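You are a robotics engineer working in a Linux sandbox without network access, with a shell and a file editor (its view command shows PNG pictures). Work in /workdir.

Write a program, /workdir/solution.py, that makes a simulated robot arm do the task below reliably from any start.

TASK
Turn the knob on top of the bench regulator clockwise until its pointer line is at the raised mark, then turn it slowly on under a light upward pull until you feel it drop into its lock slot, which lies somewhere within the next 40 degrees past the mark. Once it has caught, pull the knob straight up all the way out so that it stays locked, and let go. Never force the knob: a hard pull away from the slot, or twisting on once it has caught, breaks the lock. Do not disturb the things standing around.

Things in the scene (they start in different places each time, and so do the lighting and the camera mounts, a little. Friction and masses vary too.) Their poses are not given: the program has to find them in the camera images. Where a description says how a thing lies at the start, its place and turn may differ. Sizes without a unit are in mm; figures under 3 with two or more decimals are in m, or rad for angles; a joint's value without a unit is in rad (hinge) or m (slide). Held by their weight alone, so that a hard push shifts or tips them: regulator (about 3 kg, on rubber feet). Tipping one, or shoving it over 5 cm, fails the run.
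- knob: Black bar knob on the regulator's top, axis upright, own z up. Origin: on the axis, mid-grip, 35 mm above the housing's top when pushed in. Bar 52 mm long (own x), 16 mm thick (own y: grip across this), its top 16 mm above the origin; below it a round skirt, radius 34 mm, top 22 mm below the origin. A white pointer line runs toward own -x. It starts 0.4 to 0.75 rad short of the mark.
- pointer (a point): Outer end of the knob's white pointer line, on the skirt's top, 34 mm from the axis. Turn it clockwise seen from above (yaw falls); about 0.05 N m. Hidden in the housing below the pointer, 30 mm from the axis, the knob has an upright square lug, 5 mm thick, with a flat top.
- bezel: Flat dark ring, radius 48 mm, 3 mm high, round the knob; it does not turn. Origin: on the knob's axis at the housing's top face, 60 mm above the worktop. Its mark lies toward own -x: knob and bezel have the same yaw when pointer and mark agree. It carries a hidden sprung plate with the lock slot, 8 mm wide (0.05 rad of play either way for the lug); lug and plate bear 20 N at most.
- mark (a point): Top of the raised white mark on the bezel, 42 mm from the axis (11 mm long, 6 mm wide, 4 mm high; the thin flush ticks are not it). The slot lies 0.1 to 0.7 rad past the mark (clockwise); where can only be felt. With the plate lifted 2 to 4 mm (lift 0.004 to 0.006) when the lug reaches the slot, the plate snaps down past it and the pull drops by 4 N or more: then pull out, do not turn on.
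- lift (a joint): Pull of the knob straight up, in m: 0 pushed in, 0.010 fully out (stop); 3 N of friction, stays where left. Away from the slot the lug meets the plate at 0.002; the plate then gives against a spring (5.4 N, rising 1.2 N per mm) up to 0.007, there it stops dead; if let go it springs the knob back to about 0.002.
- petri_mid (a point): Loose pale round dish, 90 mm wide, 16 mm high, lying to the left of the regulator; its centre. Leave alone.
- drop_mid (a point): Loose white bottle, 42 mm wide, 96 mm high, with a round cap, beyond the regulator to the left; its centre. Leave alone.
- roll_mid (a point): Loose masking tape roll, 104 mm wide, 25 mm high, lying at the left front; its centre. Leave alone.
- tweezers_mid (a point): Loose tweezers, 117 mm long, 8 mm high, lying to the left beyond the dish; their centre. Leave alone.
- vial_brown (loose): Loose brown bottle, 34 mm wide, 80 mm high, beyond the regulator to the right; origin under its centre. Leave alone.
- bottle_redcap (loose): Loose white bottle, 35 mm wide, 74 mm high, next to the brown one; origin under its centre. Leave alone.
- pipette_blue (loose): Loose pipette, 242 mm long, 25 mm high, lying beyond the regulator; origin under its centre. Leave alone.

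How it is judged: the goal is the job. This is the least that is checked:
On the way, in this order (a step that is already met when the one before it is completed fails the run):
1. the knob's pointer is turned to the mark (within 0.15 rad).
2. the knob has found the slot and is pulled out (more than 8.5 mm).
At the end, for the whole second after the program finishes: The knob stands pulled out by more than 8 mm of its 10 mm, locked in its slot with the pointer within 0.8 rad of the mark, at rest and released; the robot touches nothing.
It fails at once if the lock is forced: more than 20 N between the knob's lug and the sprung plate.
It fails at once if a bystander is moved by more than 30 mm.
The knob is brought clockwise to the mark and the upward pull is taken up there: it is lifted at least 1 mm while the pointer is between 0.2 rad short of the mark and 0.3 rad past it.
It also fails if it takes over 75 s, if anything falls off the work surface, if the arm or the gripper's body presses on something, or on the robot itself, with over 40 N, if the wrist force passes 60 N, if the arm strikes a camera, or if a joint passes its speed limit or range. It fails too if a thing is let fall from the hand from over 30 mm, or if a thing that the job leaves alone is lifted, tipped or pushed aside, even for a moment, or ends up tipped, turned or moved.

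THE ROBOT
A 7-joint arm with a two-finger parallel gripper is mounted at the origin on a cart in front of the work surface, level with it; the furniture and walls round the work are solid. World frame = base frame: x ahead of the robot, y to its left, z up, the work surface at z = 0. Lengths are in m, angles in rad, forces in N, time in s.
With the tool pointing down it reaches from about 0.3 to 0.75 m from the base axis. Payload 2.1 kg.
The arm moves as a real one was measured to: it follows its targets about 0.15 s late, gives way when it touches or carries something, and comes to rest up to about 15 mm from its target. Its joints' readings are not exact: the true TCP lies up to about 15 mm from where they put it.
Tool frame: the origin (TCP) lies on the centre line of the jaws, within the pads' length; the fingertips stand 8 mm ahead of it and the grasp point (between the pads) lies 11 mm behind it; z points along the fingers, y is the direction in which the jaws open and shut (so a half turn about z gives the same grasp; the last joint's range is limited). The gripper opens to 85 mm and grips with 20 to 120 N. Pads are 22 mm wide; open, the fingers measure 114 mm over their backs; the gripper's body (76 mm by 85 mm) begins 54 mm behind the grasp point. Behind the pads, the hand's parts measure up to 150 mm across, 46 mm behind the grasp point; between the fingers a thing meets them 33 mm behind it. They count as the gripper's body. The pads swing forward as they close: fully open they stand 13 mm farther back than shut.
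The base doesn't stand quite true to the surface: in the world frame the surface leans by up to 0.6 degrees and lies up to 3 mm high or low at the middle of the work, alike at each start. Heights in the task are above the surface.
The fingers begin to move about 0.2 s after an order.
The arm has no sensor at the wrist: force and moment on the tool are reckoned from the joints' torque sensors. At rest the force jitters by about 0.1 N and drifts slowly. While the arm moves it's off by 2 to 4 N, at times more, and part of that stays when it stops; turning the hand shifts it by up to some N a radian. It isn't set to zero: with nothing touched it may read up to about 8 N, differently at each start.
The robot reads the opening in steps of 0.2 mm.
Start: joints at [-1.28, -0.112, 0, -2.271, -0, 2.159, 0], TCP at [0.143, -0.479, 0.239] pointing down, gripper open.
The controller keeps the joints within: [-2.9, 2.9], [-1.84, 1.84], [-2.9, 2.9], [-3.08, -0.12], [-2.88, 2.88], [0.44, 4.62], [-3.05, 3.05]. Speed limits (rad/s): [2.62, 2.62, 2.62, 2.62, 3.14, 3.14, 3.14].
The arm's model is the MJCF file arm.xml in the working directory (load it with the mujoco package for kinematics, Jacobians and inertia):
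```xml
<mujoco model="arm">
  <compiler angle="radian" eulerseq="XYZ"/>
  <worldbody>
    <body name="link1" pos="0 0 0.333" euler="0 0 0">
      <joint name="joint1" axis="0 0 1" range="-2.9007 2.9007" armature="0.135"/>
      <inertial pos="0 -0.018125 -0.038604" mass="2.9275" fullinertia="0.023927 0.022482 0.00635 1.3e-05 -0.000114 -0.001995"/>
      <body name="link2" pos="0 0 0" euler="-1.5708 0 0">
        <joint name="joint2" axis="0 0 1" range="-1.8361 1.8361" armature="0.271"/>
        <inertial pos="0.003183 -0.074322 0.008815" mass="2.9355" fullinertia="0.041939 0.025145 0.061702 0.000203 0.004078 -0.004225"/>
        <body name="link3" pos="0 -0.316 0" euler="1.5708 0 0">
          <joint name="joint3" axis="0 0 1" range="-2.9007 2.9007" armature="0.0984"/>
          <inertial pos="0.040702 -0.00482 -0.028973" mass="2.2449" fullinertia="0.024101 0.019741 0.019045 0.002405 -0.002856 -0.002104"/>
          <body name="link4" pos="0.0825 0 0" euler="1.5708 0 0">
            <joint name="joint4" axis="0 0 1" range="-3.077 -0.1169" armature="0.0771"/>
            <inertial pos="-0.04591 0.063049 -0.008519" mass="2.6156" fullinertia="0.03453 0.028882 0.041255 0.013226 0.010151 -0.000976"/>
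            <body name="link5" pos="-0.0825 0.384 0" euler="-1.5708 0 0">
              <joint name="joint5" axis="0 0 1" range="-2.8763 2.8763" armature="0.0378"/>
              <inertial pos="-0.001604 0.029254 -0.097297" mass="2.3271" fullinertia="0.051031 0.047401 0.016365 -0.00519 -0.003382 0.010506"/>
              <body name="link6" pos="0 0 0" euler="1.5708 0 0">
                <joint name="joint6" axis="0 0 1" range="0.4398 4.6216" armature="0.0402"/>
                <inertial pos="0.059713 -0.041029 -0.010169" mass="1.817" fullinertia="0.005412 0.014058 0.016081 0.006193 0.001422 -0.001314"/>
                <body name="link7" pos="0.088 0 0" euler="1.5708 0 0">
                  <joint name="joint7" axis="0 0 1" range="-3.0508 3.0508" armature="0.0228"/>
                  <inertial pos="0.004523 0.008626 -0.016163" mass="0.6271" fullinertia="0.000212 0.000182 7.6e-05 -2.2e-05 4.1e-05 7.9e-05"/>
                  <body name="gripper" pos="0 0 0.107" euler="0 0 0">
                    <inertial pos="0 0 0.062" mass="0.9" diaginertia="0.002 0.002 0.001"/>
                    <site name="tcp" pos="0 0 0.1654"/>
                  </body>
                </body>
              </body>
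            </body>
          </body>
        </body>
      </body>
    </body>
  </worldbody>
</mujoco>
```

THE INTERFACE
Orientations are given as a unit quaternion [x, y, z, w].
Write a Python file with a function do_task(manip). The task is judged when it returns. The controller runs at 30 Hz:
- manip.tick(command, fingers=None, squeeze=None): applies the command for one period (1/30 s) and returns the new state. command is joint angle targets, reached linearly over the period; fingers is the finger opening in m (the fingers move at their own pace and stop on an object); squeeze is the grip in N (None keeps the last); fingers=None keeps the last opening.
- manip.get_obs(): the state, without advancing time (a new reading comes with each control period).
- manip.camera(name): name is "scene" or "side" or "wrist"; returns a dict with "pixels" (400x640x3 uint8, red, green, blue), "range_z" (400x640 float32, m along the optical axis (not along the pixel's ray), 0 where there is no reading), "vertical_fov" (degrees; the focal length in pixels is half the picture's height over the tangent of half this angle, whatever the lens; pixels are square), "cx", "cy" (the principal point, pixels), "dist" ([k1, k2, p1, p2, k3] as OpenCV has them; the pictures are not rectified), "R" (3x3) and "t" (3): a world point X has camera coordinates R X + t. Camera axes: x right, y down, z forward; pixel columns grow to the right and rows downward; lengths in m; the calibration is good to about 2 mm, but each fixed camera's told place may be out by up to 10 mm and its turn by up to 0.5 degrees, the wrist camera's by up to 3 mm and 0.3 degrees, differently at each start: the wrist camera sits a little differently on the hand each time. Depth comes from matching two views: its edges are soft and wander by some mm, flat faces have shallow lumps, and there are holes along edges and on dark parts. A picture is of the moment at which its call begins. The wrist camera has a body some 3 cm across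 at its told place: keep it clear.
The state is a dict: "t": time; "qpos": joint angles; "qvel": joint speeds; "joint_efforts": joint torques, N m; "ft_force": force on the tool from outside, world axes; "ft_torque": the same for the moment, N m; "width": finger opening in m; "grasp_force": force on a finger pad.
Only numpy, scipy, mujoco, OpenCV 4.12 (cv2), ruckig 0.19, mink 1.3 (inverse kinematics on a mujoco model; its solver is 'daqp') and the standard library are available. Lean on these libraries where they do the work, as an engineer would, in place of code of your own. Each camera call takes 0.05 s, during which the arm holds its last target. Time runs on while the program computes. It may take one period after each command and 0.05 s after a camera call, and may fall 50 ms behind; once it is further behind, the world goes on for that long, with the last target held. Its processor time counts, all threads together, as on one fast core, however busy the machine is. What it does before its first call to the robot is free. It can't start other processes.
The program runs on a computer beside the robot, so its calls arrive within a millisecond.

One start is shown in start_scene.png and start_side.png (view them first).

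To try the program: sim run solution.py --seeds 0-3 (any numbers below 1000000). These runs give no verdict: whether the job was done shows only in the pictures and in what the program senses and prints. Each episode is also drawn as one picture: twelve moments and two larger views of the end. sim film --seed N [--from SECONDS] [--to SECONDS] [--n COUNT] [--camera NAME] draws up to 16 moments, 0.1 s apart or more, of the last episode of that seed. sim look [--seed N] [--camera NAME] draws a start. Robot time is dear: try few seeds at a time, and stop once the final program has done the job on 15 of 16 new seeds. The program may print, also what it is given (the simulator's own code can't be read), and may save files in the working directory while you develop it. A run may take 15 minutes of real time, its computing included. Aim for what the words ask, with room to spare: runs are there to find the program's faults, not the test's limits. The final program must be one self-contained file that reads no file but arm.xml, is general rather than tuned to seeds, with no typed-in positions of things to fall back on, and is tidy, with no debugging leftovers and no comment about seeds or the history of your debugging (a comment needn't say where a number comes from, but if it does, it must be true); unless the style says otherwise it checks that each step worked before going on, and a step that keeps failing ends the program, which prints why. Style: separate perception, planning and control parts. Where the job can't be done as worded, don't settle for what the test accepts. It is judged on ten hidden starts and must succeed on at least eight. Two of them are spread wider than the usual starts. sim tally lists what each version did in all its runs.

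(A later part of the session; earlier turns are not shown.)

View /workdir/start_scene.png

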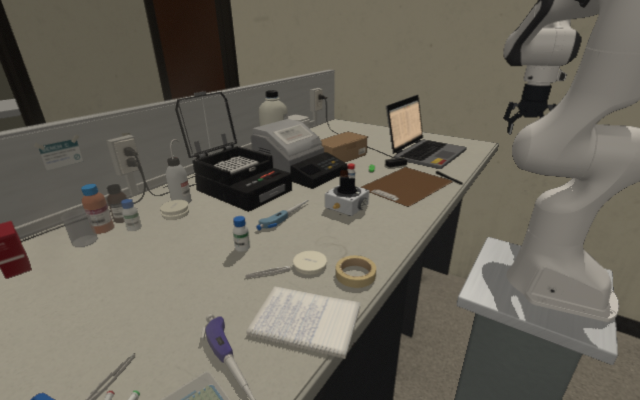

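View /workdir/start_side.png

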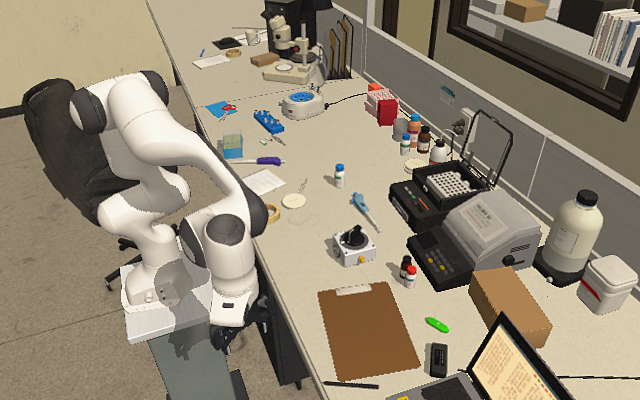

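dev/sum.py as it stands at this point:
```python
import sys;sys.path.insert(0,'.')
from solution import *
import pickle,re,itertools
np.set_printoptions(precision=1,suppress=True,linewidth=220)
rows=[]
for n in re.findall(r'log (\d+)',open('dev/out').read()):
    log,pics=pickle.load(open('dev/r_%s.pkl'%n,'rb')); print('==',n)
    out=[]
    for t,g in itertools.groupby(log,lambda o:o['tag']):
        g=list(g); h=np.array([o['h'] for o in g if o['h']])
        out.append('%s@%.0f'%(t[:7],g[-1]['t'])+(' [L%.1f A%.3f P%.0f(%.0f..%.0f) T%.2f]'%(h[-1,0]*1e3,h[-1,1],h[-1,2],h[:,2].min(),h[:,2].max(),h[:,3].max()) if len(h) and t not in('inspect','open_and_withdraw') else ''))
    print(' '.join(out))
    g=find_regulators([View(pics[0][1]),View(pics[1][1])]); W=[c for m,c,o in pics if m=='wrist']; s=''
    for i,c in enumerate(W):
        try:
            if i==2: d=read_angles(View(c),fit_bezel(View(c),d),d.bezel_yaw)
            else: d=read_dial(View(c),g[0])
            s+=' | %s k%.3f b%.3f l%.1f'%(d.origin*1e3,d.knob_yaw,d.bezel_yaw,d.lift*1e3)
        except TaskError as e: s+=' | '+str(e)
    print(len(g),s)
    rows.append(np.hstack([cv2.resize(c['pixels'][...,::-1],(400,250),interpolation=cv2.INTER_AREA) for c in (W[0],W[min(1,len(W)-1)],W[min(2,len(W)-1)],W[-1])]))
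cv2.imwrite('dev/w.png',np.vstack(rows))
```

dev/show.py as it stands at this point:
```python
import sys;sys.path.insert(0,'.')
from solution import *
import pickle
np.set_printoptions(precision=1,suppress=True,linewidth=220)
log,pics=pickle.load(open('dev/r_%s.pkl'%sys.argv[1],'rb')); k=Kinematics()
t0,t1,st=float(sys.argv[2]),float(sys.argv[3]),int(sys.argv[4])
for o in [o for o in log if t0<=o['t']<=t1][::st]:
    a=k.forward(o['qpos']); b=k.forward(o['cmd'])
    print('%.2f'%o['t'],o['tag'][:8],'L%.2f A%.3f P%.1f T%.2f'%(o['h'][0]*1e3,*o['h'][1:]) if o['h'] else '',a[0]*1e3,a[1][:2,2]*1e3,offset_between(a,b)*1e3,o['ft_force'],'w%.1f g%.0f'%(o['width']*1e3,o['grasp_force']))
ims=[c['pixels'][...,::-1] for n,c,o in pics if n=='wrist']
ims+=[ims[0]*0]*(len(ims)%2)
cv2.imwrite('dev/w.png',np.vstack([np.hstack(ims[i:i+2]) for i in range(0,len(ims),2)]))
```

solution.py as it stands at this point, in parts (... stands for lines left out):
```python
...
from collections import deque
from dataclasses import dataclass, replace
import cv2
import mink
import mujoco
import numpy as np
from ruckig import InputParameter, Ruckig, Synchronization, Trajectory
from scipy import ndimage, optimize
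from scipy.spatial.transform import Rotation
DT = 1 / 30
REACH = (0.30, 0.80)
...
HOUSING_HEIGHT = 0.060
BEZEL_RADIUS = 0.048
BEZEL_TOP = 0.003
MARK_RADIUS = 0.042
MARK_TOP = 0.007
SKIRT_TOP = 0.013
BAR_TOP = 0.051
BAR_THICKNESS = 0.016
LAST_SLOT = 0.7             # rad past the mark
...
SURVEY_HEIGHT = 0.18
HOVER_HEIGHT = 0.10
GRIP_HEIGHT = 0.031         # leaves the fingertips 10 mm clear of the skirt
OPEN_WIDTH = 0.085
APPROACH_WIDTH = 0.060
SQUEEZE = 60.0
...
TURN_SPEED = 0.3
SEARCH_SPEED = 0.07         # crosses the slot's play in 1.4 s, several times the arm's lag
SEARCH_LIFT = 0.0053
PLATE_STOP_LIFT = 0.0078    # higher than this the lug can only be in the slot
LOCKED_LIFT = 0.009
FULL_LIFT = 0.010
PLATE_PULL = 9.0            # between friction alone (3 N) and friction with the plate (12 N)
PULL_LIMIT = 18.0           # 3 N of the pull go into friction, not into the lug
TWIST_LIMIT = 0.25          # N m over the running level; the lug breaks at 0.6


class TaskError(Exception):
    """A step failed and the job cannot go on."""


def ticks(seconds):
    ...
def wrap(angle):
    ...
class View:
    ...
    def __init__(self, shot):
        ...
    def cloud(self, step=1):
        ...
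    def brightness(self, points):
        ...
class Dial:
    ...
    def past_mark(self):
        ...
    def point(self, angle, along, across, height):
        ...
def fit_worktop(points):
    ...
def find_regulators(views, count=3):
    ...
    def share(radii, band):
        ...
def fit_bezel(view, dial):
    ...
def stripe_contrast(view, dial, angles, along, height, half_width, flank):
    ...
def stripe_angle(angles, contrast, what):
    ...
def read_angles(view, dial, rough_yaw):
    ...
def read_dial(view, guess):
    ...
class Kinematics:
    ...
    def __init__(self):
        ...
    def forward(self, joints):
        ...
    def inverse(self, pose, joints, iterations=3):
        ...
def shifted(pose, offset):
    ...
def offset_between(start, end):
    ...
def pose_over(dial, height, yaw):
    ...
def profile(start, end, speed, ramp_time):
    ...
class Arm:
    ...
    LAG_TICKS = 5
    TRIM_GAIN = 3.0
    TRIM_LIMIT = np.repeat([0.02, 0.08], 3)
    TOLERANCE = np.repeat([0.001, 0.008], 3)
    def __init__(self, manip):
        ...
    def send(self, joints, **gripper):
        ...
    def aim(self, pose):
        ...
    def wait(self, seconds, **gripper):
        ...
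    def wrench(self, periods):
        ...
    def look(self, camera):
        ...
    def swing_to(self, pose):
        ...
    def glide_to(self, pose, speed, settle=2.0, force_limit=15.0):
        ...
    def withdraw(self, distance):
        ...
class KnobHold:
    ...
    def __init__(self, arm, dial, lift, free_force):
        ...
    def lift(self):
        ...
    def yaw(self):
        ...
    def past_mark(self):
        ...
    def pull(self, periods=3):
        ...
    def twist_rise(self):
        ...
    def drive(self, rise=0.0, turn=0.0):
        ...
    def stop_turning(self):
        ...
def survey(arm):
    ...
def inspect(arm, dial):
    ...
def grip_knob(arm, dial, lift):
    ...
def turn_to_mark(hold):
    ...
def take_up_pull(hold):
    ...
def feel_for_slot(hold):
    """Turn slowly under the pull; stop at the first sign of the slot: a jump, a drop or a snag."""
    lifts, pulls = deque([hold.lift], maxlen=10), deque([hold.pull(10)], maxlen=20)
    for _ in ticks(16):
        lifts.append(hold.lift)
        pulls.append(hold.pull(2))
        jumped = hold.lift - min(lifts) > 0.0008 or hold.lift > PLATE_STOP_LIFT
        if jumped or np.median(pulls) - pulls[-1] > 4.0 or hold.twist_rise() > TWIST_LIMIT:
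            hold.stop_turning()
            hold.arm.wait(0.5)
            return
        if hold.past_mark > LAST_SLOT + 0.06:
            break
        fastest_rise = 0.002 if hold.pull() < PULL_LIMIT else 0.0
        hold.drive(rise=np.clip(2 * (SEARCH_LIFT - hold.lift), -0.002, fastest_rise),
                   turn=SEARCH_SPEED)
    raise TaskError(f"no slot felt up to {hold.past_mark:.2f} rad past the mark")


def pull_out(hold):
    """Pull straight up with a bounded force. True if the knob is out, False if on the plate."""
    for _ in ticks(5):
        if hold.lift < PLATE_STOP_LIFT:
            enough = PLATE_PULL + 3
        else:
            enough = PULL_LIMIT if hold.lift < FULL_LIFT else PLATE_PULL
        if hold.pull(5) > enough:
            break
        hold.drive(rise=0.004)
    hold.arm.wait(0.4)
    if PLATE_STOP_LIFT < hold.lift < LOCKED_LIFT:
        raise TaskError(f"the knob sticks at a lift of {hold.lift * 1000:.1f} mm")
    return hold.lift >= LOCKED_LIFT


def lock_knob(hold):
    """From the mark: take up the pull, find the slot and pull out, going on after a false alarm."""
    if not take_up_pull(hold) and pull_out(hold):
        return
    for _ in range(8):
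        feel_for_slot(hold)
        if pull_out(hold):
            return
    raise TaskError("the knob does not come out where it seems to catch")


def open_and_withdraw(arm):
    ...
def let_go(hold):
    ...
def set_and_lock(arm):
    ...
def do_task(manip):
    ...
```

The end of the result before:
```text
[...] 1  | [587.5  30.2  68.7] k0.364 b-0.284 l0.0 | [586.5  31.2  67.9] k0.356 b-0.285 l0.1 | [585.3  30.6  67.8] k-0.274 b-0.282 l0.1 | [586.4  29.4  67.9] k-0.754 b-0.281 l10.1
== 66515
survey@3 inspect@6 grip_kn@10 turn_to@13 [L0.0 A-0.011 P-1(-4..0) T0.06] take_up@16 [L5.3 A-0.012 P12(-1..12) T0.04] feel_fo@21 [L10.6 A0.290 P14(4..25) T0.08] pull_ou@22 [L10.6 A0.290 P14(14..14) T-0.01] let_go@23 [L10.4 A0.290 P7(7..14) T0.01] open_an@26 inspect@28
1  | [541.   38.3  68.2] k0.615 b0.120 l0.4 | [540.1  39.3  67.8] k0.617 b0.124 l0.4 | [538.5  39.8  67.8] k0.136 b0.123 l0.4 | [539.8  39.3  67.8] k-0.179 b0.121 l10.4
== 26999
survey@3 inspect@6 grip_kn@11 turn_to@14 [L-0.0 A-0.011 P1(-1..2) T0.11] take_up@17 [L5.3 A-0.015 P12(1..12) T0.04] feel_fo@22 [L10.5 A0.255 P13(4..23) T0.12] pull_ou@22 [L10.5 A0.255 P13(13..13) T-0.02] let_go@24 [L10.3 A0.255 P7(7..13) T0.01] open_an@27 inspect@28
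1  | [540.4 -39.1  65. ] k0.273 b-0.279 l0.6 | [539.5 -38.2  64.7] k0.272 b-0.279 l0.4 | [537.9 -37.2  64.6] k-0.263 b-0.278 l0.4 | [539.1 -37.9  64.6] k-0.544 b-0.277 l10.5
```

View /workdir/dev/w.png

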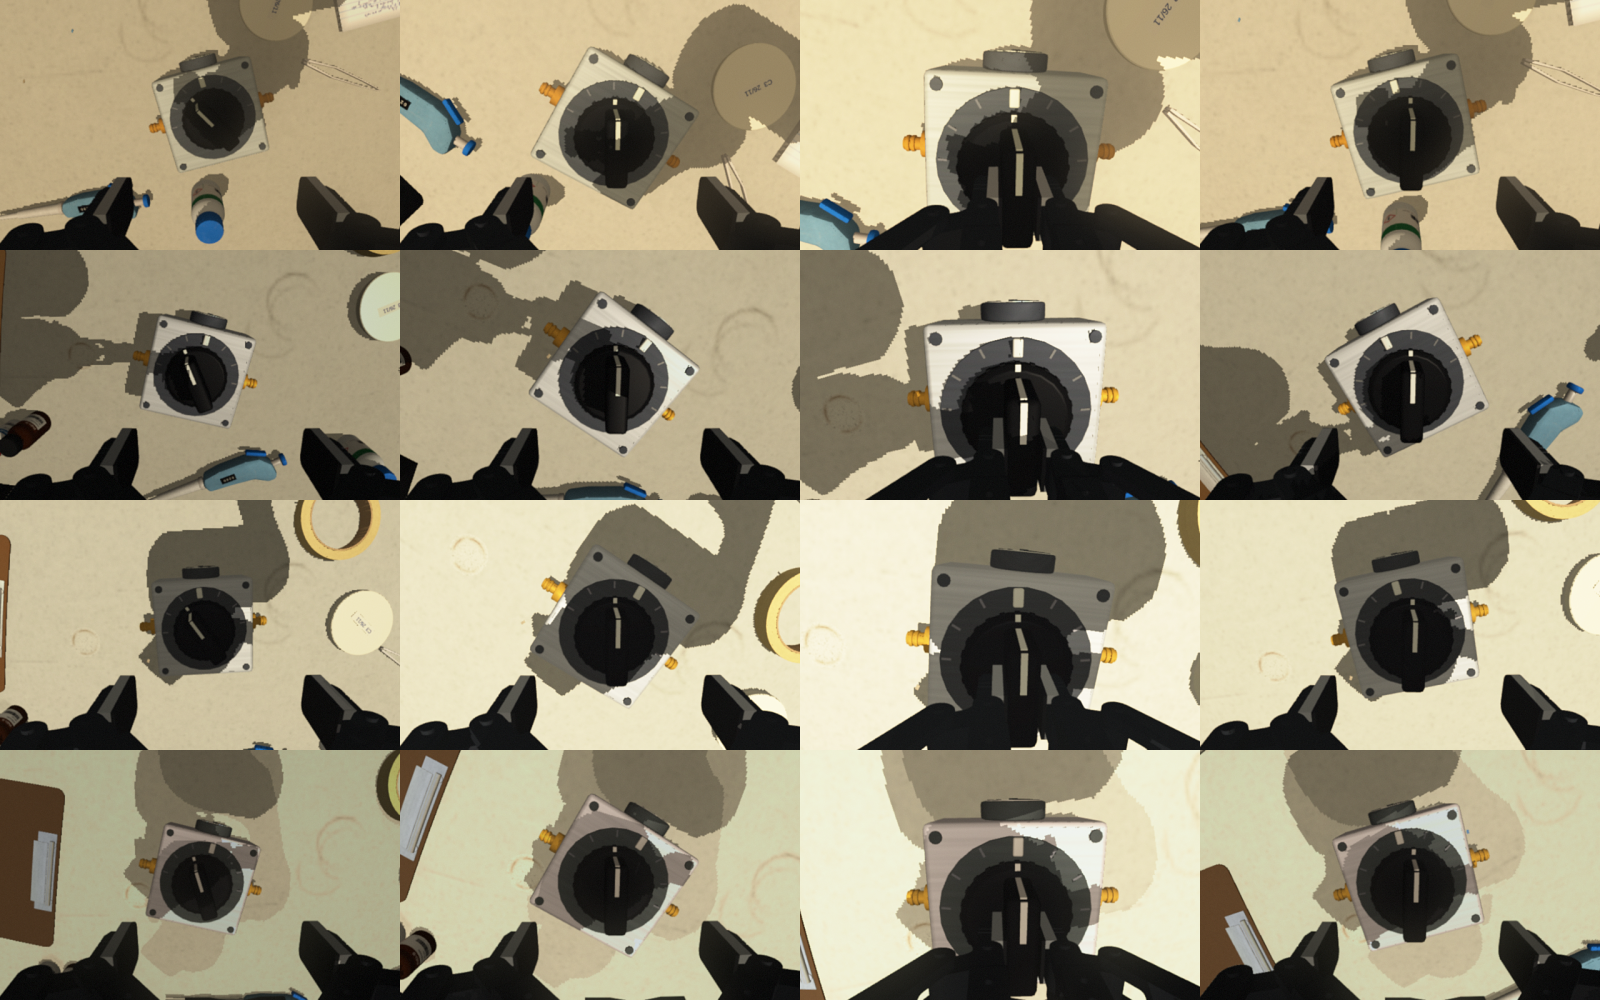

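```bash
cd /workdir; cat solution.py > dev/runA.py; cat >> dev/runA.py <<'E'

_pull=KnobHold.pull; _rd=read_dial; _n=[0]
def pull(s,periods=3):
    fake=periods==2 and (0.06<s.past_mark<0.063 or 0.2<s.past_mark<0.203)
    return _pull(s,periods)-6*fake
KnobHold.pull=pull
def read_dial(v,g):
    d=_rd(v,g); _n[0]+=1
    if _n[0]==2: raise TaskError('injected')
    if _n[0]==4: d.lift=0.008
    return d
E
cat dev/rec.py >> dev/runA.py
cat solution.py > dev/runB.py; cat >> dev/runB.py <<'E'

_t=turn_to_mark
def turn_to_mark(hold):
    _t(hold)
    while hold.past_mark<0.30: hold.drive(turn=0.1)
    hold.arm.wait(0.6)
E
cat dev/rec.py >> dev/runB.py
(sim run dev/runA.py --seeds 3; sim run dev/runB.py --seeds 4) | tee dev/out; python dev/sum.py | cut -c1-1200; cp $(grep -oP 'picture: \K.*' dev/out | head -1) dev/f.png
```

View /workdir/pics/film_11_1.png

```text
seed 3: ran (55.02 s, 0.17 s of it while the program computed)
  peaks (forces smoothed over 0.04 s; joint_speed as a share of its limit): {'wrist_N': 16.88, 'joint_speed': 0.39}
  printed:
    Stopped: the knob sticks at a lift of 8.7 mm
    log 66515
seed 3 drawn, picture: /workdir/pics/film_12_3.png
1 run
seed 4: ran (31.6 s, 0.23 s of it while the program computed)
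  peaks (forces smoothed over 0.04 s; joint_speed as a share of its limit): {'wrist_N': 11.27, 'joint_speed': 0.38}
  printed:
    Locked 0.32 rad past the mark, seen 10.4 mm out
    log 26999
seed 4 drawn, picture: /workdir/pics/film_13_4.png
1 run
== 66515
survey@3 inspect@8 grip_kn@15 turn_to@18 [L0.0 A-0.011 P1(-0..3) T0.09] take_up@21 [L5.3 A-0.010 P11(1..11) T0.03] feel_fo@23 [L5.3 A0.068 P10(9..11) T0.04] pull_ou@24 [L6.9 A0.068 P13(10..13) T0.02] feel_fo@27 [L6.8 A0.206 P11(11..13) T0.04] pull_ou@28 [L6.9 A0.206 P13(11..13) T-0.00] feel_fo@30 [L10.2 A0.291 P9(2..15) T0.07] pull_ou@31 [L10.2 A0.291 P9(9..9) T-0.02] let_go@32 [L10.1 A0.291 P7(7..9) T0.01] open_an@35 inspect@37 grip_kn@43 [L7.4 A0.305 P-1(-4..-0) T0.07] pull_ou@48 [L8.7 A0.300 P18(2..18) T0.01] let_go@51 [L8.4 A0.300 P11(11..18) T0.01] open_an@54
1  | [541.   38.3  68.2] k0.615 b0.120 l0.4 | [540.1  39.3  67.8] k0.617 b0.124 l0.4 | the pointer line is not to be seen | [538.6  39.8  67.3] k0.136 b0.124 l1.3 | [539.8  39.3  67.8] k-0.179 b0.120 l10.4
== 26999
survey@3 inspect@6 grip_kn@11 turn_to@19 [L-0.0 A0.322 P-2(-2..2) T0.12] take_up@20 [L6.4 A0.322 P4(-2..4) T0.05] pull_ou@24 [L10.5 A0.322 P10(3..10) T0.03] let_go@25 [L10.4 A0.322 P7(7..10) T0.01] open_an@28 inspect@30
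1  | [540.4 -39.1  65. ] k0.273 b-0.279 l0.6 | [539.5 -38.2  64.6] k0.271 b-0.279 l0.4 | [538.  -37.2  64.6] k-0.261 b-0.278 l0.4 | [539.2 -37.8  64.6] k-0.600 b-0.277 l10.4
```

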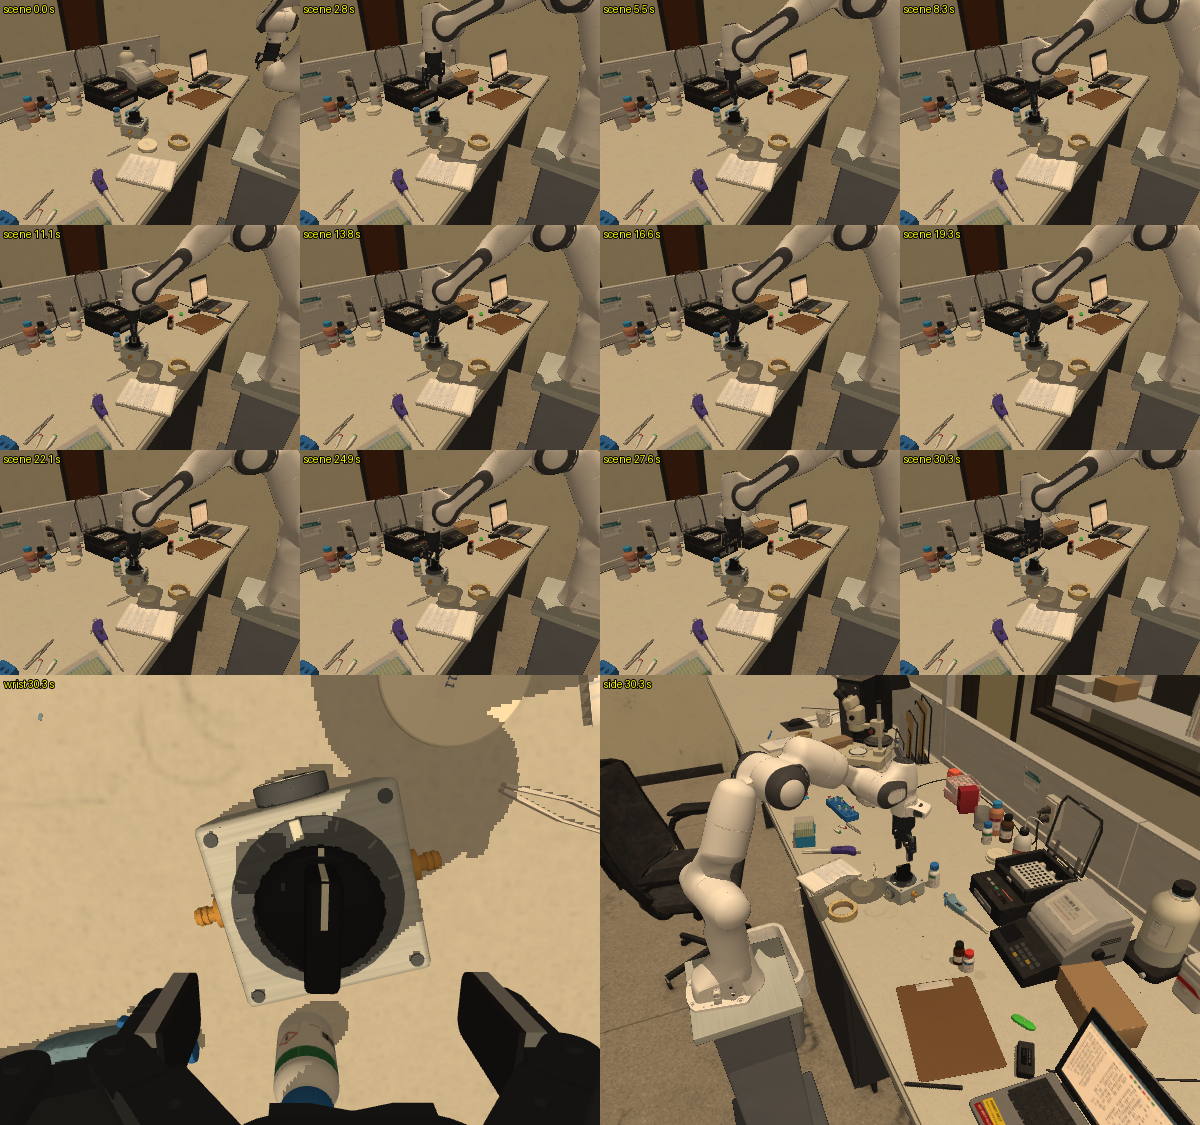

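```bash
cd /workdir; python - <<'E'
s=open('solution.py').read()
def rep(a,b):
    global s
    assert s.count(a)==1,a
    s=s.replace(a,b)
rep('''        hold.drive(rise=np.clip(2 * (SEARCH_LIFT - hold.lift), -0.002, fastest_rise),
                   turn=SEARCH_SPEED)''','''        hold.drive(rise=np.clip(2 * (SEARCH_LIFT - hold.lift), 0, fastest_rise), turn=SEARCH_SPEED)''')
a=s.index("def pull_out(hold):"); b=s.index("def lock_knob")
s=s[:a]+'''def pull_out(hold):
    """Pull straight up with a bounded force. True if the knob came up, False if on the plate."""
    for _ in ticks(5):
        in_slot_but_not_out = PLATE_STOP_LIFT < hold.lift < FULL_LIFT
        if hold.pull(5) > (PULL_LIMIT - 3 if in_slot_but_not_out else PLATE_PULL):
            break
        hold.drive(rise=0.004)
    hold.arm.wait(0.4)
    return hold.lift > PLATE_STOP_LIFT


'''+s[b:]
rep("(PULL_LIMIT - 3 if","(SLOT_PULL_LIMIT if")
rep("TWIST_LIMIT = 0.25 ","SLOT_PULL_LIMIT = 15.0      # half the regulator's weight\nTWIST_LIMIT = 0.25 ")
open('solution.py','w').write(s)
a=open('dev/runA.py').read(); open('dev/runA.py','w').write(s+a[a.index('\n_pull=KnobHold'):])
E
sim run dev/runA.py --seeds 3 | tee dev/out; python dev/sum.py | cut -c1-1200;  sim run solution.py --seeds 100-107 | tee dev/f1
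```

```text
seed 3: ran (54.69 s, 0.36 s of it while the program computed)
  peaks (forces smoothed over 0.04 s; joint_speed as a share of its limit): {'wrist_N': 15.12, 'joint_speed': 0.39}
  printed:
    Locked 0.30 rad past the mark, seen 10.4 mm out
    log 66515
seed 3 drawn, picture: /workdir/pics/film_14_3.png
1 run
== 66515
survey@3 inspect@8 grip_kn@15 turn_to@18 [L0.0 A-0.011 P1(0..4) T0.06] take_up@21 [L5.3 A-0.010 P11(1..11) T0.04] feel_fo@23 [L5.3 A0.068 P11(10..12) T0.03] pull_ou@23 [L5.3 A0.068 P11(11..11) T0.01] feel_fo@26 [L5.4 A0.206 P12(10..13) T0.04] pull_ou@27 [L5.4 A0.206 P12(12..12) T-0.00] feel_fo@29 [L10.3 A0.295 P14(5..23) T0.02] pull_ou@29 [L10.3 A0.295 P14(14..14) T0.01] let_go@31 [L10.0 A0.295 P7(7..14) T0.01] open_an@34 inspect@36 grip_kn@42 [L7.0 A0.304 P0(-3..0) T0.06] pull_ou@46 [L8.6 A0.299 P16(2..16) T0.01] let_go@49 [L8.4 A0.299 P9(9..16) T0.01] open_an@52 inspect@53
1  | [541.   38.3  68.2] k0.615 b0.120 l0.4 | [540.1  39.3  67.8] k0.617 b0.124 l0.4 | the pointer line is not to be seen | [538.6  39.8  67.4] k0.136 b0.123 l1.3 | [539.7  39.2  67.7] k-0.180 b0.120 l10.4 | [539.8  39.2  67.8] k-0.180 b0.120 l10.4
seed 100: ran (31.88 s, 0.08 s of it while the program computed)
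  peaks (forces smoothed over 0.04 s; joint_speed as a share of its limit): {'wrist_N': 15.63, 'joint_speed': 0.38}
  printed:
    Locked 0.40 rad past the mark, seen 10.2 mm out
seed 101: ran (42.72 s, 0.05 s of it while the program computed)
  peaks (forces smoothed over 0.04 s; joint_speed as a share of its limit): {'wrist_N': 16.1, 'joint_speed': 0.39}
  printed:
    Locked 0.60 rad past the mark, seen 10.3 mm out
seed 102: ran (29.84 s, 0.07 s of it while the program computed)
  peaks (forces smoothed over 0.04 s; joint_speed as a share of its limit): {'wrist_N': 14.71, 'joint_speed': 0.38}
  printed:
    Locked 0.31 rad past the mark, seen 10.1 mm out
seed 103: ran (29.44 s, 0.07 s of it while the program computed)
  peaks (forces smoothed over 0.04 s; joint_speed as a share of its limit): {'wrist_N': 13.78, 'joint_speed': 0.39}
  printed:
    Locked 0.10 rad past the mark, seen 10.3 mm out
seed 104: ran (32.37 s)
  peaks (forces smoothed over 0.04 s; joint_speed as a share of its limit): {'wrist_N': 14.69, 'joint_speed': 0.38}
  printed:
    Locked 0.49 rad past the mark, seen 10.2 mm out
seed 105: ran (30.46 s, 0.09 s of it while the program computed)
  peaks (forces smoothed over 0.04 s; joint_speed as a share of its limit): {'wrist_N': 13.79, 'joint_speed': 0.39}
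  printed:
    Locked 0.16 rad past the mark, seen 10.2 mm out
seed 106: ran (27.62 s, 0.09 s of it while the program computed)
  peaks (forces smoothed over 0.04 s; joint_speed as a share of its limit): {'wrist_N': 15.27, 'joint_speed': 0.39}
  printed:
    Locked 0.12 rad past the mark, seen 10.4 mm out
seed 107: ran (18.22 s, 0.09 s of it while the program computed)
  peaks (forces smoothed over 0.04 s; joint_speed as a share of its limit): {'wrist_N': 9.26, 'joint_speed': 0.39}
  printed:
    Stopped: the knob resists being turned
seed 100 drawn, picture: /workdir/pics/film_22_100.png
seed 101 drawn, picture: /workdir/pics/film_22_101.png
seed 102 drawn, picture: /workdir/pics/film_22_102.png
seed 103 drawn, picture: /workdir/pics/film_22_103.png
seed 104 drawn, picture: /workdir/pics/film_22_104.png
seed 105 drawn, picture: /workdir/pics/film_22_105.png
seed 106 drawn, picture: /workdir/pics/film_22_106.png
seed 107 drawn, picture: /workdir/pics/film_22_107.png
8 run
```

```bash
cd /workdir; cat solution.py dev/rec.py > dev/run.py; sim run dev/run.py --seeds 101,107 | tee dev/out; python dev/sum.py | cut -c1-1200; cp dev/w.png dev/w2.png; python dev/show.py $(grep -oP 'log \K\d+' dev/out | tail -1) 8 16 3
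```

View /workdir/dev/w2.png

```text
seed 101: ran (42.99 s, 0.19 s of it while the program computed)
  peaks (forces smoothed over 0.04 s; joint_speed as a share of its limit): {'wrist_N': 15.34, 'joint_speed': 0.39}
  printed:
    Locked 0.60 rad past the mark, seen 10.2 mm out
    log 69414
seed 107: ran (29.5 s, 0.17 s of it while the program computed)
  peaks (forces smoothed over 0.04 s; joint_speed as a share of its limit): {'wrist_N': 14.83, 'joint_speed': 0.39}
  printed:
    Locked 0.09 rad past the mark, seen 10.4 mm out
    log 88104
seed 101 drawn, picture: /workdir/pics/film_24_101.png
seed 107 drawn, picture: /workdir/pics/film_24_107.png
2 run
== 69414
survey@3 inspect@6 grip_kn@10 turn_to@13 [L0.1 A-0.011 P-1(-4..0) T0.33] take_up@16 [L5.2 A-0.012 P12(-1..12) T0.14] feel_fo@20 [L5.3 A0.218 P13(11..14) T0.34] pull_ou@21 [L5.3 A0.218 P13(13..13) T0.13] feel_fo@23 [L5.3 A0.296 P12(12..13) T0.28] pull_ou@23 [L5.3 A0.296 P12(12..12) T0.14] feel_fo@25 [L5.3 A0.368 P12(12..13) T0.27] pull_ou@26 [L5.3 A0.368 P12(12..12) T0.01] feel_fo@27 [L5.3 A0.399 P12(11..12) T0.25] pull_ou@28 [L5.3 A0.399 P12(12..12) T0.01] feel_fo@31 [L5.4 A0.511 P13(11..14) T0.38] pull_ou@31 [L5.4 A0.511 P13(13..13) T0.10] feel_fo@33 [L5.5 A0.551 P13(12..13) T0.30] pull_ou@33 [L5.5 A0.551 P13(13..13) T0.10] feel_fo@35 [L10.7 A0.584 P11(5..17) T0.03] pull_ou@35 [L10.7 A0.584 P11(11..11) T-0.06] let_go@37 [L10.5 A0.584 P7(7..11) T0.03] open_an@40 inspect@42
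1  | [659.1 -58.7  69.9] k0.571 b0.094 l0.4 | [658.  -57.2  69.8] k0.568 b0.090 l0.3 | [656.8 -57.1  69.7] k0.105 b0.093 l0.3 | [658.  -58.4  69.8] k-0.499 b0.099 l10.2
== 88104
survey@3 inspect@5 grip_kn@12 turn_to@15 [L0.1 A-0.011 P4(3..6) T0.49] take_up@18 [L5.2 A-0.017 P13(4..13) T0.15] feel_fo@19 [L5.4 A0.033 P14(13..15) T0.29] pull_ou@20 [L5.4 A0.033 P14(14..14) T0.15] feel_fo@21 [L10.3 A0.080 P14(6..15) T0.21] pull_ou@22 [L10.3 A0.080 P14(14..14) T-0.03] let_go@24 [L9.9 A0.080 P7(7..14) T0.02] open_an@27 inspect@28
1  | [561.6 -67.9  67. ] k0.724 b0.135 l0.4 | [561.1 -66.8  66.4] k0.724 b0.139 l0.4 | [560.  -65.8  66.3] k0.155 b0.138 l0.4 | [561.1 -66.6  66.4] k0.052 b0.139 l10.4
8.00 grip_kno  [560.6 -65.6 101.9] [ 25.1 -19.6] [  6.   -0.7  -2.8   2.4 -20.1  -8.8] [0.7 5.4 2.1] w60.0 g0
8.10 grip_kno  [560.9 -65.7  98.8] [ 25.2 -19.4] [  5.6  -0.8  -0.8   1.6 -20.2  -7.8] [-0.8  4.7  1.6] w60.0 g0
8.20 grip_kno  [561.1 -65.8  97. ] [ 25.5 -19.4] [  5.2  -0.9   0.9   0.9 -20.   -6.8] [-1.7  4.4  2.4] w60.0 g0
8.30 grip_kno  [561.3 -65.8  96.4] [ 25.9 -19.4] [  4.8  -0.9   1.8   0.3 -19.7  -5.8] [-1.8  5.   2.4] w60.0 g0
8.40 grip_kno  [561.4 -65.8  96.5] [ 26.3 -19.4] [  4.4  -1.    2.   -0.4 -19.2  -4.8] [-1.8  4.7  2.6] w60.0 g0
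8.50 grip_kno  [561.4 -65.8  96.5] [ 26.4 -19.4] [  4.   -1.1   2.3  -1.  -18.9  -3.8] [-1.8  4.5  2.6] w60.0 g0
8.60 grip_kno  [561.4 -65.8  96.5] [ 26.4 -19.4] [  3.7  -1.2   2.6  -1.7 -18.7  -2.8] [-1.8  4.5  2.3] w60.0 g0
8.70 grip_kno  [561.4 -65.8  96.5] [ 26.4 -19.4] [  3.4  -1.3   2.8  -2.3 -18.6  -1.8] [-1.7  4.5  2.5] w60.0 g0
8.80 grip_kno  [561.4 -65.9  96.5] [ 26.4 -19.5] [  3.1  -1.4   3.1  -2.9 -18.4  -0.8] [-1.8  4.4  2.6] w60.0 g0
8.90 grip_kno  [561.4 -65.9  96.5] [ 26.4 -19.5] [  2.7  -1.5   3.3  -3.6 -18.2   0.2] [-1.9  4.4  2.5] w60.0 g0
9.00 grip_kno  [561.4 -65.9  96.5] [ 26.4 -19.5] [  2.4  -1.6   3.6  -4.2 -18.    1.2] [-1.8  4.5  2.6] w60.0 g0
9.10 grip_kno  [561.4 -65.9  96.5] [ 26.4 -19.5] [  2.1  -1.7   3.9  -4.9 -17.8   2.2] [-1.8  4.5  2.5] w60.0 g0
9.20 grip_kno  [561.4 -65.9  96.5] [ 26.4 -19.5] [  1.8  -1.8   4.2  -5.5 -17.6   3.2] [-1.8  4.6  2.4] w60.0 g0
9.30 grip_kno  [561.4 -65.8  96.5] [ 26.4 -19.5] [  1.5  -1.9   4.4  -6.1 -17.5   4.2] [-1.8  4.6  2.5] w60.0 g0
9.40 grip_kno  [561.4 -65.9  96.5] [ 26.4 -19.5] [  1.2  -1.9   4.7  -6.8 -17.3   5.2] [-1.8  4.6  2.4] w60.0 g0
9.50 grip_kno  [561.4 -65.9  96.5] [ 26.4 -19.5] [  0.8  -2.    5.   -7.4 -17.1   6.2] [-1.8  4.7  2.4] w60.0 g0
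9.60 grip_kno  [561.4 -65.9  96.5] [ 26.4 -19.5] [  0.5  -2.1   5.2  -8.1 -16.9   7.2] [-1.7  4.5  2.5] w60.0 g0
9.70 grip_kno  [561.4 -65.9  96.5] [ 26.4 -19.5] [  0.2  -2.2   5.5  -8.7 -16.7   8.2] [-1.8  4.5  2.4] w60.0 g0
9.80 grip_kno  [561.4 -65.9  96.5] [ 26.4 -19.5] [ -0.1  -2.3   5.8  -9.3 -16.6   9.2] [-1.8  4.5  2.3] w60.0 g0
9.90 grip_kno  [561.4 -65.9  96.5] [ 26.4 -19.5] [ -0.5  -2.4   6.  -10.  -16.3  10.2] [-1.9  4.5  2.2] w60.0 g0
10.00 grip_kno  [561.5 -65.9  96.6] [ 26.7 -19.5] [ -0.8  -2.5   6.1 -10.6 -15.9  11.2] [-1.6  4.7  2.1] w60.0 g0
10.10 grip_kno  [561.6 -65.9  96.9] [ 27.2 -19.6] [ -1.3  -2.6   6.  -11.2 -15.   12.1] [-1.3  4.8  2.5] w60.0 g0
10.20 grip_kno  [561.7 -65.9  97.2] [ 27.7 -19.6] [ -1.8  -2.7   5.8 -11.7 -14.   13.2] [-1.4  4.7  2.3] w60.0 g0
10.30 grip_kno  [561.8 -65.9  97.4] [ 28.1 -19.7] [ -2.1  -2.7   5.6 -11.8 -13.5  13.5] [-1.5  4.7  2.2] w60.0 g0
10.40 grip_kno  [561.8 -65.9  97.5] [ 28.2 -19.7] [ -2.1  -2.7   5.5 -11.9 -13.4  13.5] [-1.6  4.9  2.2] w60.0 g0
10.50 grip_kno  [561.8 -65.9  97.5] [ 28.2 -19.7] [ -2.1  -2.7   5.5 -11.8 -13.3  13.5] [-1.7  4.8  2.1] w60.0 g0
10.60 grip_kno  [561.8 -65.9  97.5] [ 28.2 -19.7] [ -2.1  -2.7   5.6 -11.8 -13.4  13.5] [-1.9  4.8  2.1] w60.0 g0
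10.70 grip_kno  [561.8 -65.9  97.5] [ 28.2 -19.7] [ -2.1  -2.7   5.5 -11.9 -13.3  13.5] [-1.7  4.7  2.1] w60.0 g0
10.80 grip_kno  [561.8 -65.9  97.5] [ 28.2 -19.7] [ -2.1  -2.7   5.5 -11.8 -13.4  13.5] [-1.7  4.8  2.2] w60.0 g0
10.90 grip_kno  [561.8 -65.9  97.5] [ 28.2 -19.7] [ -2.1  -2.7   5.5 -11.9 -13.4  13.5] [-1.7  4.8  2.2] w60.0 g0
11.00 grip_kno  [561.8 -65.9  97.5] [ 28.2 -19.7] [ -2.1  -2.7   5.5 -11.9 -13.3  13.5] [-1.6  4.7  2.1] w51.7 g0
11.10 grip_kno  [561.8 -65.9  97.5] [ 28.2 -19.7] [ -2.1  -2.7   5.5 -11.8 -13.3  13.5] [-1.7  4.8  2.1] w36.9 g0
11.20 grip_kno  [561.8 -65.9  97.5] [ 28.2 -19.7] [ -2.1  -2.7   5.5 -11.9 -13.4  13.5] [-1.6  4.7  2.1] w21.7 g0
11.30 grip_kno  [560.6 -64.7  98.1] [ 26.8 -20.4] [ -0.9  -3.8   5.  -11.  -14.9  10.1] [ 1.5  4.7 -3.8] w15.0 g59
11.40 grip_kno  [560.7 -64.8  98.1] [ 27.1 -20.5] [ -0.9  -3.7   5.  -10.9 -14.6  10.3] [ 1.3  5.9 -2.4] w15.0 g59
11.50 grip_kno  [560.6 -64.8  98.1] [ 27.1 -20.5] [ -0.9  -3.7   5.  -10.9 -14.6  10.3] [ 1.3  5.8 -2.2] w15.0 g59
11.60 grip_kno  [560.7 -64.8  98.1] [ 27.1 -20.5] [ -0.9  -3.7   5.  -10.9 -14.6  10.3] [ 1.4  5.6 -1.9] w15.0 g59
11.70 grip_kno  [560.7 -64.8  98.1] [ 27.1 -20.5] [ -0.9  -3.7   5.  -10.9 -14.6  10.2] [ 1.4  5.8 -1.9] w15.0 g59
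11.80 turn_to_ L0.00 A-0.585 P4.0 T0.14 [560.6 -64.8  98.1] [ 27.1 -20.5] [ -0.9  -3.7   5.  -10.8 -14.7   6.9] [ 1.4  5.9 -1.9] w15.0 g59
11.90 turn_to_ L0.00 A-0.585 P4.2 T0.11 [560.7 -64.8  98.1] [ 27.1 -20.5] [ -0.9  -3.7   5.  -10.4 -15.   -6.4] [ 1.4  5.8 -2. ] w15.0 g59
12.00 turn_to_ L-0.01 A-0.585 P4.1 T0.08 [560.7 -64.8  98.1] [ 27.1 -20.5] [ -0.9  -3.7   4.9  -9.6 -15.6 -29.7] [ 1.3  5.9 -2. ] w15.0 g59
12.10 turn_to_ L-0.00 A-0.584 P4.3 T0.03 [560.6 -64.8  98.1] [ 27.1 -20.5] [ -0.9  -3.7   5.   -8.6 -16.3 -56.3] [ 1.1  5.3 -2. ] w15.0 g59
12.20 turn_to_ L-0.01 A-0.572 P3.8 T0.11 [560.7 -64.8  98.1] [ 27.1 -20.5] [ -0.9  -3.7   5.   -8.2 -16.6 -69.7] [ 1.7  6.4 -2.5] w15.0 g59
12.30 turn_to_ L0.02 A-0.549 P4.3 T-0.16 [560.7 -64.9  98.1] [ 27.1 -20.5] [ -0.9  -3.7   5.   -8.  -16.7 -74.9] [ 0.4  6.2 -2.4] w15.0 g59
12.40 turn_to_ L0.02 A-0.522 P4.0 T-0.26 [560.7 -64.9  98.1] [ 27.2 -20.5] [ -0.9  -3.7   4.9  -7.9 -16.7 -76.8] [ 0.7  6.5 -2.4] w15.0 g59
12.50 turn_to_ L0.02 A-0.493 P4.8 T-0.11 [560.7 -64.9  98.1] [ 27.3 -20.5] [ -1.   -3.7   4.9  -7.8 -16.6 -77.6] [ 1.4  6.1 -2.2] w15.0 g59
12.60 turn_to_ L0.02 A-0.463 P4.5 T-0.05 [560.7 -64.9  98.1] [ 27.3 -20.5] [ -1.   -3.6   4.9  -7.8 -16.6 -77.8] [ 1.8  6.4 -1.8] w15.0 g59
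12.70 turn_to_ L0.04 A-0.433 P3.8 T-0.17 [560.7 -65.   98.1] [ 27.4 -20.6] [ -1.   -3.6   4.9  -7.8 -16.5 -77.9] [ 2.3  5.9 -2. ] w15.0 g59
12.80 turn_to_ L0.04 A-0.403 P4.6 T0.18 [560.8 -65.   98.1] [ 27.5 -20.6] [ -1.   -3.6   4.9  -7.8 -16.4 -77.9] [ 2.7  5.2 -2.6] w15.0 g59
12.90 turn_to_ L0.04 A-0.373 P5.4 T0.24 [560.8 -65.   98.1] [ 27.5 -20.6] [ -1.   -3.6   4.9  -7.7 -16.4 -77.9] [ 4.   6.2 -3.7] w15.0 g59
13.00 turn_to_ L0.04 A-0.343 P5.7 T0.04 [560.8 -65.1  98.2] [ 27.6 -20.6] [ -1.   -3.5   4.9  -7.7 -16.3 -77.9] [ 2.1  6.8 -3.2] w15.0 g59
13.10 turn_to_ L0.05 A-0.313 P4.0 T-0.34 [560.8 -65.1  98.2] [ 27.7 -20.7] [ -1.   -3.5   4.9  -7.7 -16.3 -77.9] [ 2.3  6.4 -1.9] w15.0 g59
13.20 turn_to_ L0.04 A-0.283 P4.3 T-0.35 [560.8 -65.1  98.2] [ 27.7 -20.7] [ -1.1  -3.5   4.9  -7.7 -16.2 -77.9] [ 2.1  7.  -2. ] w15.0 g59
13.30 turn_to_ L0.05 A-0.253 P4.3 T-0.21 [560.8 -65.2  98.2] [ 27.8 -20.7] [ -1.1  -3.4   4.9  -7.6 -16.2 -77.8] [ 2.4  7.1 -2.3] w15.0 g59
13.40 turn_to_ L0.06 A-0.223 P3.9 T-0.21 [560.8 -65.2  98.2] [ 27.8 -20.7] [ -1.1  -3.4   4.9  -7.6 -16.1 -77.8] [ 2.7  6.9 -1.3] w15.0 g59
13.50 turn_to_ L0.07 A-0.193 P3.8 T-0.15 [560.8 -65.2  98.2] [ 27.9 -20.7] [ -1.1  -3.4   4.9  -7.6 -16.  -77.4] [ 1.8  6.6 -1.4] w15.0 g59
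13.60 turn_to_ L0.07 A-0.163 P3.3 T-0.14 [560.8 -65.3  98.2] [ 27.9 -20.7] [ -1.1  -3.3   4.9  -7.8 -15.9 -73.5] [ 1.8  6.  -1.5] w15.0 g59
13.70 turn_to_ L0.07 A-0.134 P3.8 T-0.04 [560.8 -65.3  98.2] [ 27.9 -20.8] [ -1.1  -3.3   4.9  -8.  -15.7 -66.9] [ 2.8  5.  -1.7] w15.0 g59
13.80 turn_to_ L0.08 A-0.108 P3.5 T0.19 [560.9 -65.3  98.2] [ 28.  -20.8] [ -1.1  -3.3   4.9  -8.2 -15.5 -59.5] [ 3.6  5.6 -1.4] w15.0 g59
13.90 turn_to_ L0.08 A-0.086 P3.6 T0.30 [560.8 -65.3  98.2] [ 28.  -20.8] [ -1.1  -3.2   4.9  -8.4 -15.3 -52.5] [ 4.5  4.8 -2.3] w15.0 g59
14.00 turn_to_ L0.09 A-0.067 P4.9 T0.45 [560.8 -65.4  98.2] [ 28.  -20.8] [ -1.1  -3.2   4.9  -8.6 -15.1 -46.3] [ 4.1  5.2 -3. ] w15.0 g59
14.10 turn_to_ L0.08 A-0.053 P4.8 T0.32 [560.8 -65.4  98.2] [ 28.  -20.8] [ -1.1  -3.2   4.9  -8.8 -15.  -41.1] [ 3.9  4.7 -2.2] w15.0 g59
14.20 turn_to_ L0.08 A-0.041 P4.6 T-0.07 [560.9 -65.4  98.2] [ 28.  -20.8] [ -1.1  -3.2   4.9  -8.9 -14.8 -36.8] [ 3.2  5.8 -2. ] w15.0 g59
14.30 turn_to_ L0.07 A-0.031 P4.0 T-0.19 [560.9 -65.4  98.2] [ 28.  -20.8] [ -1.1  -3.1   4.9  -9.1 -14.7 -33.3] [ 2.5  5.6 -2. ] w15.0 g59
14.40 turn_to_ L0.08 A-0.024 P4.2 T-0.24 [560.9 -65.4  98.2] [ 28.  -20.8] [ -1.1  -3.2   4.9  -9.2 -14.7 -30.6] [ 2.3  5.4 -1.9] w15.0 g59
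14.50 turn_to_ L0.08 A-0.018 P4.4 T-0.27 [560.9 -65.4  98.2] [ 28.  -20.8] [ -1.1  -3.2   4.9  -9.3 -14.6 -27.5] [ 2.3  5.8 -2.1] w15.0 g59
14.60 turn_to_ L0.07 A-0.014 P4.3 T-0.39 [560.9 -65.4  98.2] [ 28.  -20.8] [ -1.1  -3.1   4.9  -9.4 -14.5 -23.8] [ 2.9  6.4 -2.2] w15.0 g59
14.70 turn_to_ L0.08 A-0.012 P4.3 T-0.20 [560.9 -65.4  98.2] [ 28.  -20.8] [ -1.1  -3.1   4.9  -9.4 -14.5 -22.2] [ 3.1  6.4 -2.1] w15.0 g59
14.80 turn_to_ L0.07 A-0.011 P4.4 T-0.20 [560.9 -65.4  98.2] [ 28.  -20.8] [ -1.1  -3.1   4.9  -9.5 -14.4 -21.6] [ 3.2  6.5 -2.1] w15.0 g59
14.90 turn_to_ L0.07 A-0.011 P4.3 T-0.18 [560.9 -65.4  98.2] [ 28.  -20.8] [ -1.1  -3.2   4.9  -9.5 -14.4 -21.4] [ 3.2  6.7 -2.1] w15.0 g59
15.05 take_up_ L0.07 A-0.017 P4.2 T-0.14 [560.8 -65.4  98.2] [ 28.  -20.8] [ -1.1  -3.1   5.2  -9.5 -14.4 -21.3] [ 3.1  6.7 -2.1] w15.0 g59
15.15 take_up_ L0.07 A-0.017 P4.3 T-0.08 [560.9 -65.4  98.2] [ 28.1 -20.8] [ -1.2  -3.1   6.2  -9.5 -14.4 -21.3] [ 3.1  6.7 -2. ] w15.0 g59
15.25 take_up_ L0.08 A-0.017 P4.3 T-0.03 [560.9 -65.4  98.2] [ 28.1 -20.8] [ -1.2  -3.1   7.2  -9.5 -14.4 -21.3] [ 3.1  6.8 -2.1] w15.0 g59
15.35 take_up_ L0.08 A-0.017 P4.3 T-0.01 [560.9 -65.4  98.2] [ 28.1 -20.8] [ -1.2  -3.1   8.2  -9.5 -14.4 -21.2] [ 3.2  6.7 -2.2] w15.0 g59
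15.45 take_up_ L0.08 A-0.017 P4.4 T-0.01 [560.9 -65.4  98.2] [ 28.1 -20.8] [ -1.2  -3.1   9.2  -9.5 -14.4 -21.2] [ 3.1  6.7 -2.2] w15.0 g59
15.55 take_up_ L0.08 A-0.017 P4.5 T-0.01 [560.9 -65.4  98.2] [ 28.2 -20.9] [ -1.3  -3.   10.1  -9.5 -14.3 -21.2] [ 2.7  6.7 -2.2] w15.0 g59
15.65 take_up_ L0.29 A-0.017 P4.7 T0.04 [561.  -65.4  98.5] [ 28.7 -20.9] [ -1.4  -3.   10.9  -9.4 -13.8 -21.3] [ 1.8  6.7 -2.5] w15.0 g59
15.75 take_up_ L0.65 A-0.017 P4.5 T0.15 [561.2 -65.5  98.9] [ 29.3 -21. ] [ -1.6  -3.   11.5  -9.3 -13.2 -21.3] [ 0.2  6.9 -2.4] w15.0 g59
15.85 take_up_ L0.92 A-0.017 P4.2 T0.08 [561.2 -65.5  99.1] [ 29.7 -21. ] [ -1.7  -2.9  12.3  -9.3 -12.8 -21.3] [-0.5  7.3 -2. ] w15.0 g59
15.95 take_up_ L1.19 A-0.017 P3.8 T0.04 [561.3 -65.5  99.5] [ 30.2 -21.1] [ -1.8  -2.9  12.9  -9.2 -12.2 -21.3] [-0.8  7.8 -1.8] w15.0 g59
```

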